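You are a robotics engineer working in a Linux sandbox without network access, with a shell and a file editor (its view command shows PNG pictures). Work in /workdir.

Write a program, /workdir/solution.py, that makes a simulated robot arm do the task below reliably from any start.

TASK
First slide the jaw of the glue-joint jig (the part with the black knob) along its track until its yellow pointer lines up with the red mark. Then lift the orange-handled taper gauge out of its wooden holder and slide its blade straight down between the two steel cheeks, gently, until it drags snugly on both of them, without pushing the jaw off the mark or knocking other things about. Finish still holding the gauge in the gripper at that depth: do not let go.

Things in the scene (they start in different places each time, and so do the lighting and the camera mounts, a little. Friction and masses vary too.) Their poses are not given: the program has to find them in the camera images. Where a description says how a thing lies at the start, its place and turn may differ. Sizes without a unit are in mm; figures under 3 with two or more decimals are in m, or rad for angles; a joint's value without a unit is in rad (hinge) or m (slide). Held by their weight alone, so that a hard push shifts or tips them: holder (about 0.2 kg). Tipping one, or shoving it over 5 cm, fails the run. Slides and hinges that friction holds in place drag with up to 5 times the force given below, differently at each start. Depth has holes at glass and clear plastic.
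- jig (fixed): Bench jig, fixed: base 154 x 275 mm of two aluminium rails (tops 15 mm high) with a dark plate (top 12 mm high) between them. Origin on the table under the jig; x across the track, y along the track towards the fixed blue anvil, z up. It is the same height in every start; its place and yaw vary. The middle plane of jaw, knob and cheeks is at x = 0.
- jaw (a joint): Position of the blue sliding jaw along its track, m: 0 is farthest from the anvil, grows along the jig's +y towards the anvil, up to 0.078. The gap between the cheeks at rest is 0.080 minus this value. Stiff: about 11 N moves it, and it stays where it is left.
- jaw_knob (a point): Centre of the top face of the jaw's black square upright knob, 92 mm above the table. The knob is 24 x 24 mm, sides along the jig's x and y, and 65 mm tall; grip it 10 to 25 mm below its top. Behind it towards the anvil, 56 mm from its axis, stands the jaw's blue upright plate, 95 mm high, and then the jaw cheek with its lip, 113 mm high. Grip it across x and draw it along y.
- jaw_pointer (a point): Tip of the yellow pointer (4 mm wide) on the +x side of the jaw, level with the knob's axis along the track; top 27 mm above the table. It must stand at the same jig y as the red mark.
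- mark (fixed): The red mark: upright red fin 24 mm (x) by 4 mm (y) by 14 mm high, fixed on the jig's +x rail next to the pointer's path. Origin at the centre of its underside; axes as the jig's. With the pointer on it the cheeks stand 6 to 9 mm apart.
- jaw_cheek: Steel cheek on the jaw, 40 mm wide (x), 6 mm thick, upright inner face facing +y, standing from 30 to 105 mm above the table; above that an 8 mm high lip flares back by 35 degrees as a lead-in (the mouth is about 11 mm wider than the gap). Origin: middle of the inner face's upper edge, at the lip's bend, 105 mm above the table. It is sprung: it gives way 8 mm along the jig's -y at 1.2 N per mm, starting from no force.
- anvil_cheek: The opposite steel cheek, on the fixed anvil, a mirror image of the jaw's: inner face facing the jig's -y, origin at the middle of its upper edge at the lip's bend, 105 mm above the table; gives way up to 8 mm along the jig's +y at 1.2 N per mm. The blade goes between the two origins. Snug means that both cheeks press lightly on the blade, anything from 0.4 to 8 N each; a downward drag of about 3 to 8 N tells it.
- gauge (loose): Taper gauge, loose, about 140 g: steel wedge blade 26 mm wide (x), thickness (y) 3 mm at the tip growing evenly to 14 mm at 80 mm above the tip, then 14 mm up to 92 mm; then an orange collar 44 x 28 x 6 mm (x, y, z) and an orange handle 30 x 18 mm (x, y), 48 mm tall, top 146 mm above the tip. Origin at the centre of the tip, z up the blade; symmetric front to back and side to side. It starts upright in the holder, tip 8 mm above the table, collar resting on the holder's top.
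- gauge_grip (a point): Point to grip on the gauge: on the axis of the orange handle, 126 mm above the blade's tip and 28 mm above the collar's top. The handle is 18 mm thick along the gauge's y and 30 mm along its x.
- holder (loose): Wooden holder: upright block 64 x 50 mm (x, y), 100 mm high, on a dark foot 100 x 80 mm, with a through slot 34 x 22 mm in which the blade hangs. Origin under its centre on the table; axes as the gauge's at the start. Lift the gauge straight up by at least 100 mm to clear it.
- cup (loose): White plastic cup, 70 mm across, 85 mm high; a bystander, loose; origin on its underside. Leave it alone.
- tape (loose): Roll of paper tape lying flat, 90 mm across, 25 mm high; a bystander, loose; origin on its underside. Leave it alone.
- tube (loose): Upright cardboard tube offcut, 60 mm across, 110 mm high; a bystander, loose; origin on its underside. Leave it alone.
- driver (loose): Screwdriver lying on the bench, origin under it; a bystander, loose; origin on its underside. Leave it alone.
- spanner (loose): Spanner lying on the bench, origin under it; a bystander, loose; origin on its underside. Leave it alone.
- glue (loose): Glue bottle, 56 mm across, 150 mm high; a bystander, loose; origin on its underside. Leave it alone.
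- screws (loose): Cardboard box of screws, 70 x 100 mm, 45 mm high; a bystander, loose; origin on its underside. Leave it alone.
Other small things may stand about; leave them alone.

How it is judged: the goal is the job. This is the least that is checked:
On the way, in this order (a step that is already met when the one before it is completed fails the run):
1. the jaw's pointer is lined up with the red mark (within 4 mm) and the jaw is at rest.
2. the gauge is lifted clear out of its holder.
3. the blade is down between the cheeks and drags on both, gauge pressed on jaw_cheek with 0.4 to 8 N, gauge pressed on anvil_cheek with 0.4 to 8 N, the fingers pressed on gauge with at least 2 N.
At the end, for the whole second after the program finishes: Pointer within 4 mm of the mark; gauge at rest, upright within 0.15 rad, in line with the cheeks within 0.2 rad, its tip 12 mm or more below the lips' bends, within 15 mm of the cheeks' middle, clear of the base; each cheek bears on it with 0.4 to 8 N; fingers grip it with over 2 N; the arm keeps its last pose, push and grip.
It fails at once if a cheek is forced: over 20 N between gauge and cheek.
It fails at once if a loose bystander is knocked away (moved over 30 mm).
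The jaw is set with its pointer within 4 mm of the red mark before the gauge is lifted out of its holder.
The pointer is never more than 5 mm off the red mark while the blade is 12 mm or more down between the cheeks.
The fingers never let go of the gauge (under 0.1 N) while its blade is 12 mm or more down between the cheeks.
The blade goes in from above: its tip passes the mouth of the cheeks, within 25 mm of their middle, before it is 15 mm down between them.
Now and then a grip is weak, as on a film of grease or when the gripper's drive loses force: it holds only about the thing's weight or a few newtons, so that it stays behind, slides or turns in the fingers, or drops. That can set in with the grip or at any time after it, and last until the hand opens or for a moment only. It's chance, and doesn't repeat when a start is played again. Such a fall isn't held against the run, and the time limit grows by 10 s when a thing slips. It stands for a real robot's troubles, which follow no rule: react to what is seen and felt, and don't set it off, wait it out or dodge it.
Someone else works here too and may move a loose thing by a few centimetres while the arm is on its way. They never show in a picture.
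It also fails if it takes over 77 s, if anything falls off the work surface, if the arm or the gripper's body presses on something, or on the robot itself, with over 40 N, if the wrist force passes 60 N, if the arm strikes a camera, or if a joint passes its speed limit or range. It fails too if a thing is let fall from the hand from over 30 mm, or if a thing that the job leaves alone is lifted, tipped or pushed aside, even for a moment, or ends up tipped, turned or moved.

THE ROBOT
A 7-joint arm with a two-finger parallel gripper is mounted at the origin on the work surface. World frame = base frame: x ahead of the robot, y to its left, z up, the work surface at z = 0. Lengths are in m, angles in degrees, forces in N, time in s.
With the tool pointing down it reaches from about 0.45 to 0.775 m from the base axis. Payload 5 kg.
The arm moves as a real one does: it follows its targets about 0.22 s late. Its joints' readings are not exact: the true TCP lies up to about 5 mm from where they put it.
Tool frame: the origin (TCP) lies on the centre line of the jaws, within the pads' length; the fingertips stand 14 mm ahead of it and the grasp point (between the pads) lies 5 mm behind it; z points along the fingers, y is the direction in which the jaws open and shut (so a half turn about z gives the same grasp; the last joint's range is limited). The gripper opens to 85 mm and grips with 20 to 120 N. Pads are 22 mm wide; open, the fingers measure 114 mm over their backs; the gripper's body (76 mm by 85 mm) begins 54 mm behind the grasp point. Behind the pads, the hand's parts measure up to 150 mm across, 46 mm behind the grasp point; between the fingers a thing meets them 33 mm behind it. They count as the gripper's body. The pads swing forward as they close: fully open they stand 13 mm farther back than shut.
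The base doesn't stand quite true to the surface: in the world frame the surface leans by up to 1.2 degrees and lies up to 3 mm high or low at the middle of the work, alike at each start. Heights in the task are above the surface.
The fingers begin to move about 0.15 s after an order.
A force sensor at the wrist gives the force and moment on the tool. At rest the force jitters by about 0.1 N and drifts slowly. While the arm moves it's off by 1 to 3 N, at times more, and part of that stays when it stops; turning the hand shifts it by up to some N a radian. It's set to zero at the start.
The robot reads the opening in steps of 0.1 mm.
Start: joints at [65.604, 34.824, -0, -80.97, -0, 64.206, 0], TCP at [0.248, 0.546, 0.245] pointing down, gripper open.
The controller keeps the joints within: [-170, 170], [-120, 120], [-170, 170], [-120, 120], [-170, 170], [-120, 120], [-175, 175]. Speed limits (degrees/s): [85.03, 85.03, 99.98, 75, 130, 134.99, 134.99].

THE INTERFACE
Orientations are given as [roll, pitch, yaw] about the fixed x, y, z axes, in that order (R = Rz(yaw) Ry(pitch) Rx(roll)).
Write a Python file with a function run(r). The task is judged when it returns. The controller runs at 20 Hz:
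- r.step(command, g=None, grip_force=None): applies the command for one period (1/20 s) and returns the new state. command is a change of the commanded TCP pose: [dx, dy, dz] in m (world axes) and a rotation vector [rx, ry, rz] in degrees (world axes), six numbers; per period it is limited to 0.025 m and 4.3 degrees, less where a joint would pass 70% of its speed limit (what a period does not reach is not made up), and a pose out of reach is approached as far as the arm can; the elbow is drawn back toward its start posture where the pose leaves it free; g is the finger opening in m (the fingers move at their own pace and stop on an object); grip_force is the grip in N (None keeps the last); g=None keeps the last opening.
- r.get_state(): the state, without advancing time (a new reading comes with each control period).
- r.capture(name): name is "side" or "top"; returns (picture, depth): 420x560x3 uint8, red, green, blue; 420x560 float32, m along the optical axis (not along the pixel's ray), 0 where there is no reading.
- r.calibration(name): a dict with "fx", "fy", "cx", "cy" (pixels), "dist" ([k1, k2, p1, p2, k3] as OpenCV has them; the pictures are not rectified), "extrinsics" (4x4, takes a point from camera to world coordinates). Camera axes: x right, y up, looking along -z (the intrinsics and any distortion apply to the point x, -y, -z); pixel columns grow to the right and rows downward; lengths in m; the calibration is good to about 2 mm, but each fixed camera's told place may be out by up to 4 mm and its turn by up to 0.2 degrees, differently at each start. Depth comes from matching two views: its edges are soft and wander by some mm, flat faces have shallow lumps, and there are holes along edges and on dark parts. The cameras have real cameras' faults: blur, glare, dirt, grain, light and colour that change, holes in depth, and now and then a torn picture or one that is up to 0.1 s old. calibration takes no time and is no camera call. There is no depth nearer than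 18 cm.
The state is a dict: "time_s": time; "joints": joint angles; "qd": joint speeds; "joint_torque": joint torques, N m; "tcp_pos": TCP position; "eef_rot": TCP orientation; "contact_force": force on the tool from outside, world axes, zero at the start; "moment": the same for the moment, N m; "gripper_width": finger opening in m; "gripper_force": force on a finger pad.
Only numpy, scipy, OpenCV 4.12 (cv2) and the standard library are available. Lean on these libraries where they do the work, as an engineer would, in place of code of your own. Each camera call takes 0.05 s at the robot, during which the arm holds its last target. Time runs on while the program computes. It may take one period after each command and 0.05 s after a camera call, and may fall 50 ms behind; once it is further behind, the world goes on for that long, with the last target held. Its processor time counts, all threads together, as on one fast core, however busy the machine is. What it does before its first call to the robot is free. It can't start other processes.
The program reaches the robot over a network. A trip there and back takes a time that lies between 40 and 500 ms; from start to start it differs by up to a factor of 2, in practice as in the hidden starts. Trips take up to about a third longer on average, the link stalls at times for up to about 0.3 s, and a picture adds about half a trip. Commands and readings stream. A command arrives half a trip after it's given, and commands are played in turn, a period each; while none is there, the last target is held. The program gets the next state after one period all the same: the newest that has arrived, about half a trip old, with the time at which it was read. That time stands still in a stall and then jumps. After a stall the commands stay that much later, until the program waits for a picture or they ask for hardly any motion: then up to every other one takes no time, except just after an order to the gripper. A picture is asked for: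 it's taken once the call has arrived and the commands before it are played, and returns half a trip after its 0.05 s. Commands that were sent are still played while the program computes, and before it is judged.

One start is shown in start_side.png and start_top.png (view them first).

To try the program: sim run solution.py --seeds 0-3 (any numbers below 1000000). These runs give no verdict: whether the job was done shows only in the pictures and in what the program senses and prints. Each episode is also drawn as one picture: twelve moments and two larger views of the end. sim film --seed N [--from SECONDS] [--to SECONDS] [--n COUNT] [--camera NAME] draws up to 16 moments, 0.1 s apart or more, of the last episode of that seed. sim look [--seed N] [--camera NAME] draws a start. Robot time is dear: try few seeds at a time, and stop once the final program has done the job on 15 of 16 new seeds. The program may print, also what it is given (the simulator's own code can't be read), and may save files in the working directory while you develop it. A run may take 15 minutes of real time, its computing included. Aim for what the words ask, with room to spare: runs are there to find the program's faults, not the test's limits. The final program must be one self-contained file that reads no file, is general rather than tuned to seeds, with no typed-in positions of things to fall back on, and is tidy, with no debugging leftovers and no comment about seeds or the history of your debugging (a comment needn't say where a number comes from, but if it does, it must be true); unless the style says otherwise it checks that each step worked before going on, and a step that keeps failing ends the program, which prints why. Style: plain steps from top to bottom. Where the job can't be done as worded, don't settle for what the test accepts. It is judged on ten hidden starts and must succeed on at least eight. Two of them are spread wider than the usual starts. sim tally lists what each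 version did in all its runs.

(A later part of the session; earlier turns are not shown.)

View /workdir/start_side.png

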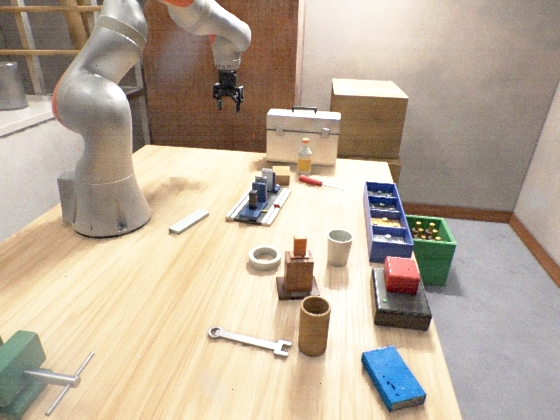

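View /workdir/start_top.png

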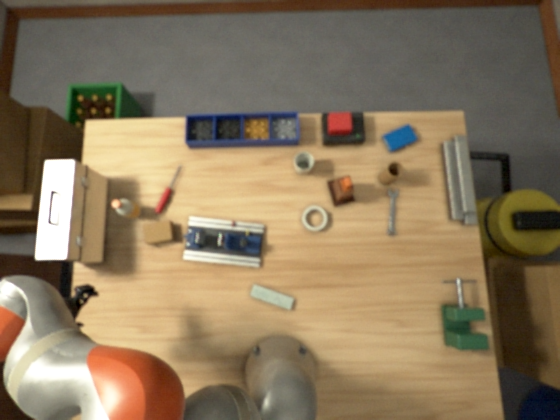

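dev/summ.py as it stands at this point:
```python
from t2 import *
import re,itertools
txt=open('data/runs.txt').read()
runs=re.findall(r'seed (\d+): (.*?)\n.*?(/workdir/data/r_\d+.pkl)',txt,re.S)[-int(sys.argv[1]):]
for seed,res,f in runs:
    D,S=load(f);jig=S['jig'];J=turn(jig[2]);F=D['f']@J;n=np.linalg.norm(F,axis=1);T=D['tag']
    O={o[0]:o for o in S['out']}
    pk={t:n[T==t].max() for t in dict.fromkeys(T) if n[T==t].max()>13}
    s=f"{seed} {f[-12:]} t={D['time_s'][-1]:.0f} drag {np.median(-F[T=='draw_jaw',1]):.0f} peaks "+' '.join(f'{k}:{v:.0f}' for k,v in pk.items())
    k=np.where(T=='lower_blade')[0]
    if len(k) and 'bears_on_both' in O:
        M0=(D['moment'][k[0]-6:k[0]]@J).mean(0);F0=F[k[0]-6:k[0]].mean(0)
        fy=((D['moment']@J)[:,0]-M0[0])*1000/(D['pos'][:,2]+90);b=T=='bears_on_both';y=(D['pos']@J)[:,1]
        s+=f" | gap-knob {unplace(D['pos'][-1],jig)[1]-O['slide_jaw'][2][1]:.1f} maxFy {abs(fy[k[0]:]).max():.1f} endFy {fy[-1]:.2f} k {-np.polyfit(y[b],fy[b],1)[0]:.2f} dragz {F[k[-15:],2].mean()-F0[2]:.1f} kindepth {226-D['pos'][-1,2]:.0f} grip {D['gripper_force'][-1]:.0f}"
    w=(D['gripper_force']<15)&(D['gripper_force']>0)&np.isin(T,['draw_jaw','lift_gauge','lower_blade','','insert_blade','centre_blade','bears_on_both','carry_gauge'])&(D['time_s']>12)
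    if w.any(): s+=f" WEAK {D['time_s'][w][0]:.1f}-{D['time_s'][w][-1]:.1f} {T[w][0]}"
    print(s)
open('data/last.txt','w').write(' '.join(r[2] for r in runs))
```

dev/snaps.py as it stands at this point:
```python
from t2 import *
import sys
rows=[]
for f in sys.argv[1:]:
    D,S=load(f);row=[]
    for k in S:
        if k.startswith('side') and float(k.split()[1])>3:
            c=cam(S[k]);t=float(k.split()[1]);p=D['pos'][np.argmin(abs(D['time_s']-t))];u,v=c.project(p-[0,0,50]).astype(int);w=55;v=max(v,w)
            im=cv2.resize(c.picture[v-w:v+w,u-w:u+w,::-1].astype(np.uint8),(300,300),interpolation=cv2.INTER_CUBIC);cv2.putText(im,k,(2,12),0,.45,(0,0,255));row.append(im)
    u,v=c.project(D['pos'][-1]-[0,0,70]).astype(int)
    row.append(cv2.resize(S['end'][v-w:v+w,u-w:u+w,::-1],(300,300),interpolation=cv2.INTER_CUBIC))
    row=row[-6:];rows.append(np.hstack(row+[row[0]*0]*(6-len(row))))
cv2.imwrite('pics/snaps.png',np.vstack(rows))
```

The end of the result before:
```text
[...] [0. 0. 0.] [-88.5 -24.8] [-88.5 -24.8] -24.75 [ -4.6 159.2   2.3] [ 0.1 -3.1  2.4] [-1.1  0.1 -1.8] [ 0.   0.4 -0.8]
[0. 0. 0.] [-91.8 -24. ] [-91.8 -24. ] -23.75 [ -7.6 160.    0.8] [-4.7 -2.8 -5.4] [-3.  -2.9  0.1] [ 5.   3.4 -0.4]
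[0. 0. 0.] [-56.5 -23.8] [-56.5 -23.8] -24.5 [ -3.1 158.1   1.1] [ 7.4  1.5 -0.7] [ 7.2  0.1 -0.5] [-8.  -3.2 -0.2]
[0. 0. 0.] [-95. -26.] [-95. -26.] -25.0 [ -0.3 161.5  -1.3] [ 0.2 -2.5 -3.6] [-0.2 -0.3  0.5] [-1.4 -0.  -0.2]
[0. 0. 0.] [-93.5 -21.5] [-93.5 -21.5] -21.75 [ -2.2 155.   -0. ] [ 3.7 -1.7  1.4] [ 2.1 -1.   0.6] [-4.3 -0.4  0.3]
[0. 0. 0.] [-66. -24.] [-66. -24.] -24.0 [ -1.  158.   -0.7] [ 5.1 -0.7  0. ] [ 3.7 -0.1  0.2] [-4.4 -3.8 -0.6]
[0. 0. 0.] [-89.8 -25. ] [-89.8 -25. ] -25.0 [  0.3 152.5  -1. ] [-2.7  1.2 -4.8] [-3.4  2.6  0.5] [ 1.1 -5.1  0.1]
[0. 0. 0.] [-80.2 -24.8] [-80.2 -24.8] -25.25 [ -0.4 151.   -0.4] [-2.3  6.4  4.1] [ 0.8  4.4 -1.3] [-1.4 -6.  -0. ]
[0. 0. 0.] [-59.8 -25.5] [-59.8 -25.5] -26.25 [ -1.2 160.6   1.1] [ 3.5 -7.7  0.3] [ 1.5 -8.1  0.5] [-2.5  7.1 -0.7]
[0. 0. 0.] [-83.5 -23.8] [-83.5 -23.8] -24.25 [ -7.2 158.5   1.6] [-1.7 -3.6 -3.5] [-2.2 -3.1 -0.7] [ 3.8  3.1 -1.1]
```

```bash
cd /workdir; cat > dev/inject.py <<'E'

# ======== fault injection (development only)
class _Proxy:
    def __init__(s,r): s.r=r;s.n={};s.over=None;s.g=None;s.done=set();s.prev=None
    def __getattr__(s,k): return getattr(s.r,k)
    def step(s,c,g=None,grip_force=None):
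        t=_T[-1];s.n[t]=s.n.get(t,0)+1;n=s.n[t]
        if g is not None: s.g=g
        for name,tag,at,w,dur in _FAULTS:
            if t==tag and n==at: s.over=[w,dur];print('<inject %s>'%name)
        if s.over:
            s.over[1]-=1
            if s.over[1]<0 or (g is not None and g>.03): s.over=None;g=s.g
            else: g=s.over[0]
        return s.r.step(c,g=g,grip_force=grip_force)
if 'short' in _MODE:
    _sj=slide_jaw;_c=[0]
    def slide_jaw(arm,jig,knob,d):
        _c[0]+=1;return _sj(arm,jig,knob,d+(3 if _c[0]==1 else 0))
if 'turn' in _MODE:
    _gh=grip_handle
    def grip_handle(arm):
        a=arm.attitude;arm.move(arm.goal+3*UP,a*Rotation.from_euler('y',11,degrees=True));_gh(arm)
_run2=run
def run(r): _run2(_Proxy(r))
E
mk(){ cat solution.py dev/hook.py > dev/f_$1.py; echo "_FAULTS=$2;_MODE='$3'" >> dev/f_$1.py; cat dev/inject.py >> dev/f_$1.py; sim run dev/f_$1.py --seeds $1 | grep -v drawn, | tee -a data/runs.txt; }
mk 12 "[('knob','draw_jaw',30,.0255,999),('cheeks','lower_blade',48,.021,8)]" ""
mk 13 "[('lift','lift_gauge',9,.021,8)]" "short"
mk 14 "[]" "turn"
python3 dev/summ.py 3; python3 dev/snaps.py $(cat data/last.txt)
```

View /workdir/pics/snaps.png

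```text
seed 12: ran (57.73 s, 0.36 s of it while the program computed)
  peaks (forces smoothed over 0.04 s; joint_speed as a share of its limit): {'wrist_N': 13.54, 'joint_speed': 0.38}
  printed:
    [1.1 find_jig [559.5 258.6  -9.4]] [1.1 find_pointer [-92.5  10.7]] [1.6 find_holder [ 558.9 -211.9    9.7]] [8.4 touch_knob -94.85625524060573] <inject knob>
    [17.2 draw_jaw 17.94781564874532] The fingers slid on the knob; gripping it again.
    [25.3 draw_jaw 49.8043226074509] [25.6 slide_jaw [  2.1 -27.1]] [29.8 find_pointer [-24.   10.9]] [29.8 pointer_error -0.5] The pointer is 0.5 mm from the mark.
    [30.4 find_holder [ 558.9 -211.9    9.7]] [36.0 lift_gauge True] [39.7 find_tip_height 158.08690643310547] [39.7 find_held_gauge [ -2.8 158.1  -0.8]] [39.7 revised_drop 122.8352085946675] [40.8 line_up_gauge 122.8352085946675] <inject cheeks>
    [44.3 lower_blade False] [46.5 find_tip_height 17.5] The gauge slipped into the cheeks; gripping it again.
    [51.4 regrip_in_cheeks None] [51.9 find_tip_height 31.5] [51.9 revised_drop 123.57139896685177] [52.5 lower_blade True] [56.0 bears_on_both True] The blade is snug between the cheeks.
    /workdir/data/r_335240.pkl
1 run
seed 13: ran (71.95 s, 0.32 s of it while the program computed)
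  peaks (forces smoothed over 0.04 s; joint_speed as a share of its limit): {'wrist_N': 58.7, 'joint_speed': 0.39}
  printed:
    [1.0 find_jig [603.  251.3  -6.9]] [1.0 find_pointer [-99.2   9.9]] [1.4 find_holder [ 563.1 -190.2   34.6]] [8.3 touch_knob -101.69110996990568] [22.5 draw_jaw 77.95405372748192] [22.9 slide_jaw [  0.6 -23.7]] [26.9 find_pointer [-20.8   7.3]] [26.9 pointer_error -3.25] The pointer is 3.2 mm from the mark.
    [38.1 draw_jaw -2.995983389432922] [38.4 slide_jaw [  0.8 -26.2]] [42.4 find_pointer [-23.2  10.4]] [42.4 pointer_error -0.75] The pointer is 0.8 mm from the mark.
    [42.9 find_holder [ 563.1 -190.2   34.7]] <inject lift>
    [48.0 lift_gauge False] The grip on the gauge did not hold; taking it again.
    [50.0 find_holder [ 562.8 -190.4   34.9]] [55.4 lift_gauge True] [58.9 find_tip_height 158.50011444091797] [58.9 find_held_gauge [ -3.1 158.5   0.1]] [58.9 revised_drop 122.39813087760575] [60.0 line_up_gauge 122.39813087760575] [64.7 lower_blade True] [65.2 find_tip_height 63.5] [65.2 revised_drop 122.39813087760575] [68.0 lower_blade True] [70.3 bears_on_both True] The blade is snug between the cheeks.
    /workdir/data/r_348832.pkl
1 run
seed 14: ran (46.67 s, 0.42 s of it while the program computed)
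  peaks (forces smoothed over 0.04 s; joint_speed as a share of its limit): {'wrist_N': 13.13, 'joint_speed': 0.52}
  printed:
    [1.0 find_jig [525.2 -25.5  10.3]] [1.0 find_pointer [-66.2  10. ]] [1.5 find_holder [ 541.1 -256.5    4.3]] [8.5 touch_knob -73.00081436831142] [18.3 draw_jaw 40.499878891124524] [18.6 slide_jaw [  2.3 -32.5]] [22.9 find_pointer [-25.2   9.3]] [22.9 pointer_error -0.25] The pointer is 0.2 mm from the mark.
    [23.4 find_holder [ 540.8 -256.6    3.7]] [25.1 find_holder [ 540.9 -256.5    3.6]] [30.6 lift_gauge True] [33.0 find_tip_height 155.66445922851562] [33.0 find_held_gauge [-27.  155.7  10.7]] The gauge has turned in the fingers; setting it upright.
    [33.7 find_tip_height 152.62620544433594] [33.7 find_held_gauge [-11.2 152.6   3.8]] [33.7 revised_drop 127.92298529046786] [34.8 line_up_gauge 127.92298529046786] [39.6 lower_blade True] [40.0 find_tip_height 60.5] [40.0 revised_drop 128.2536212853267] [42.9 lower_blade True] [45.0 bears_on_both True] The blade is snug between the cheeks.
    /workdir/data/r_346023.pkl
1 run
12 r_335240.pkl t=56 drag 12 peaks :13 draw_jaw:14 | gap-knob 88.2 maxFy 1.7 endFy -0.03 k 2.03 dragz 1.1 kindepth 72 grip 37
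13 r_348832.pkl t=70 drag 12 peaks :13 draw_jaw:59 slide_jaw:25 | gap-knob 86.5 maxFy 2.0 endFy 0.04 k 2.11 dragz 2.1 kindepth 73 grip 78
14 r_346023.pkl t=45 drag 12 peaks draw_jaw:13 | gap-knob 88.8 maxFy 1.2 endFy 0.02 k 2.14 dragz 1.5 kindepth 67 grip 78
```

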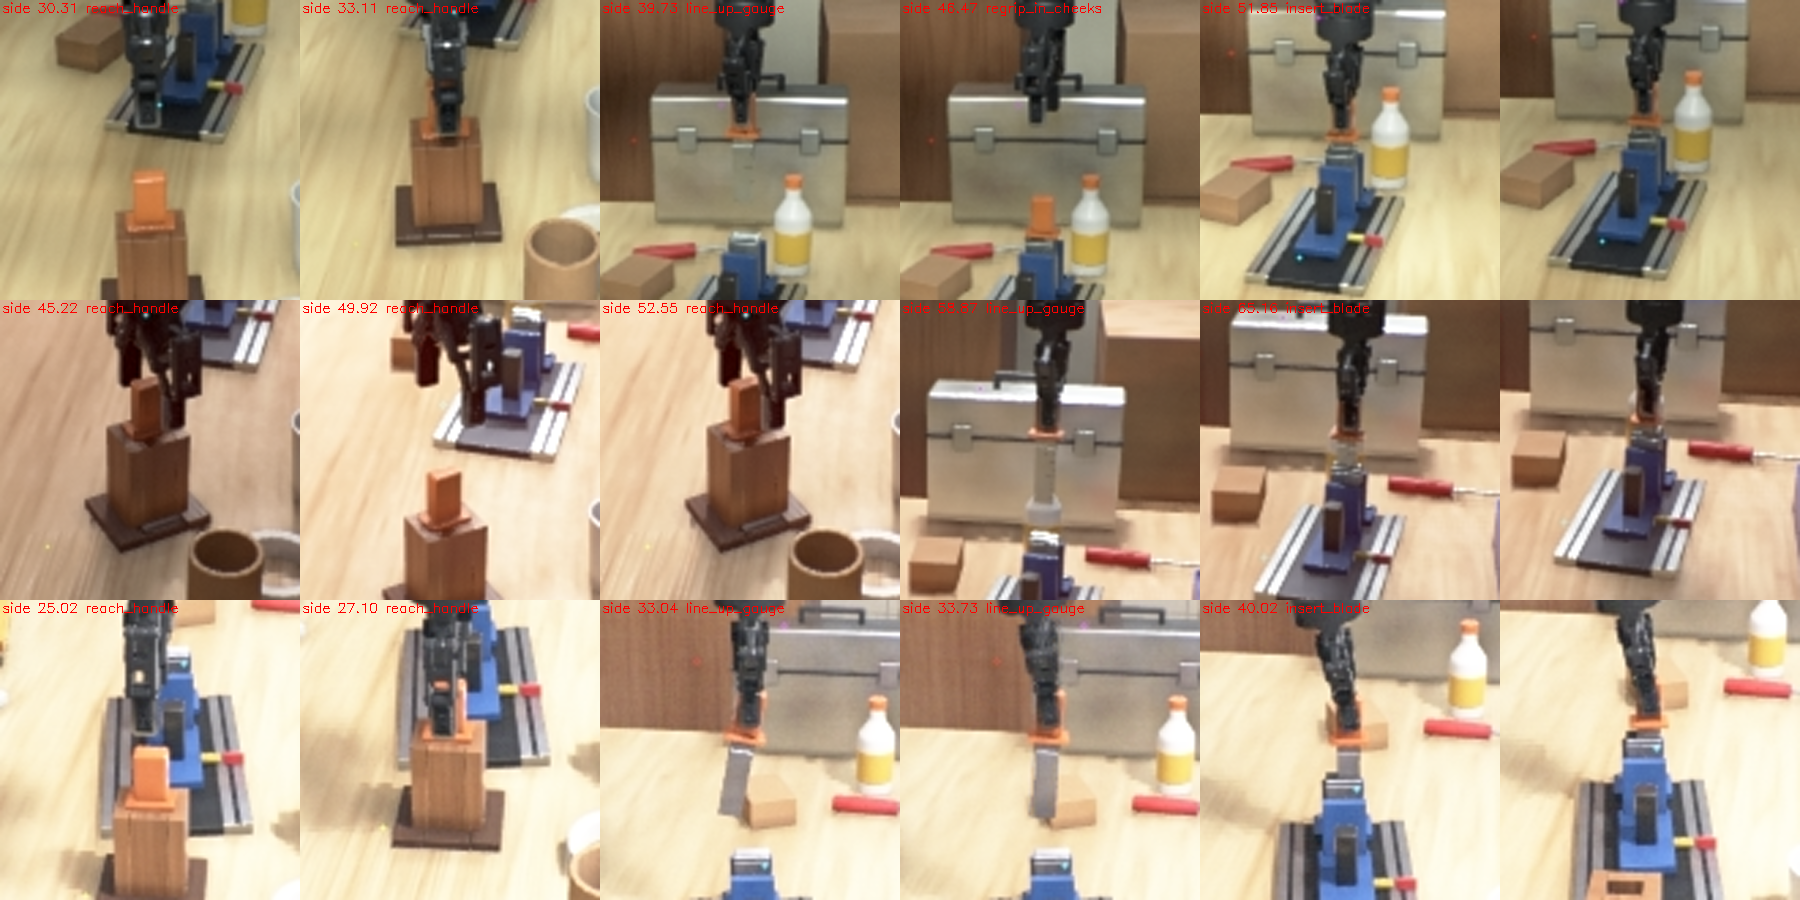

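```bash
cd /workdir; python3 dev/plot.py data/r_335240.pkl pics/p0.png 40 60; python3 dev/plot.py data/r_348832.pkl pics/p1.png 14 24
```

View /workdir/pics/p0.png

View /workdir/pics/p1.png

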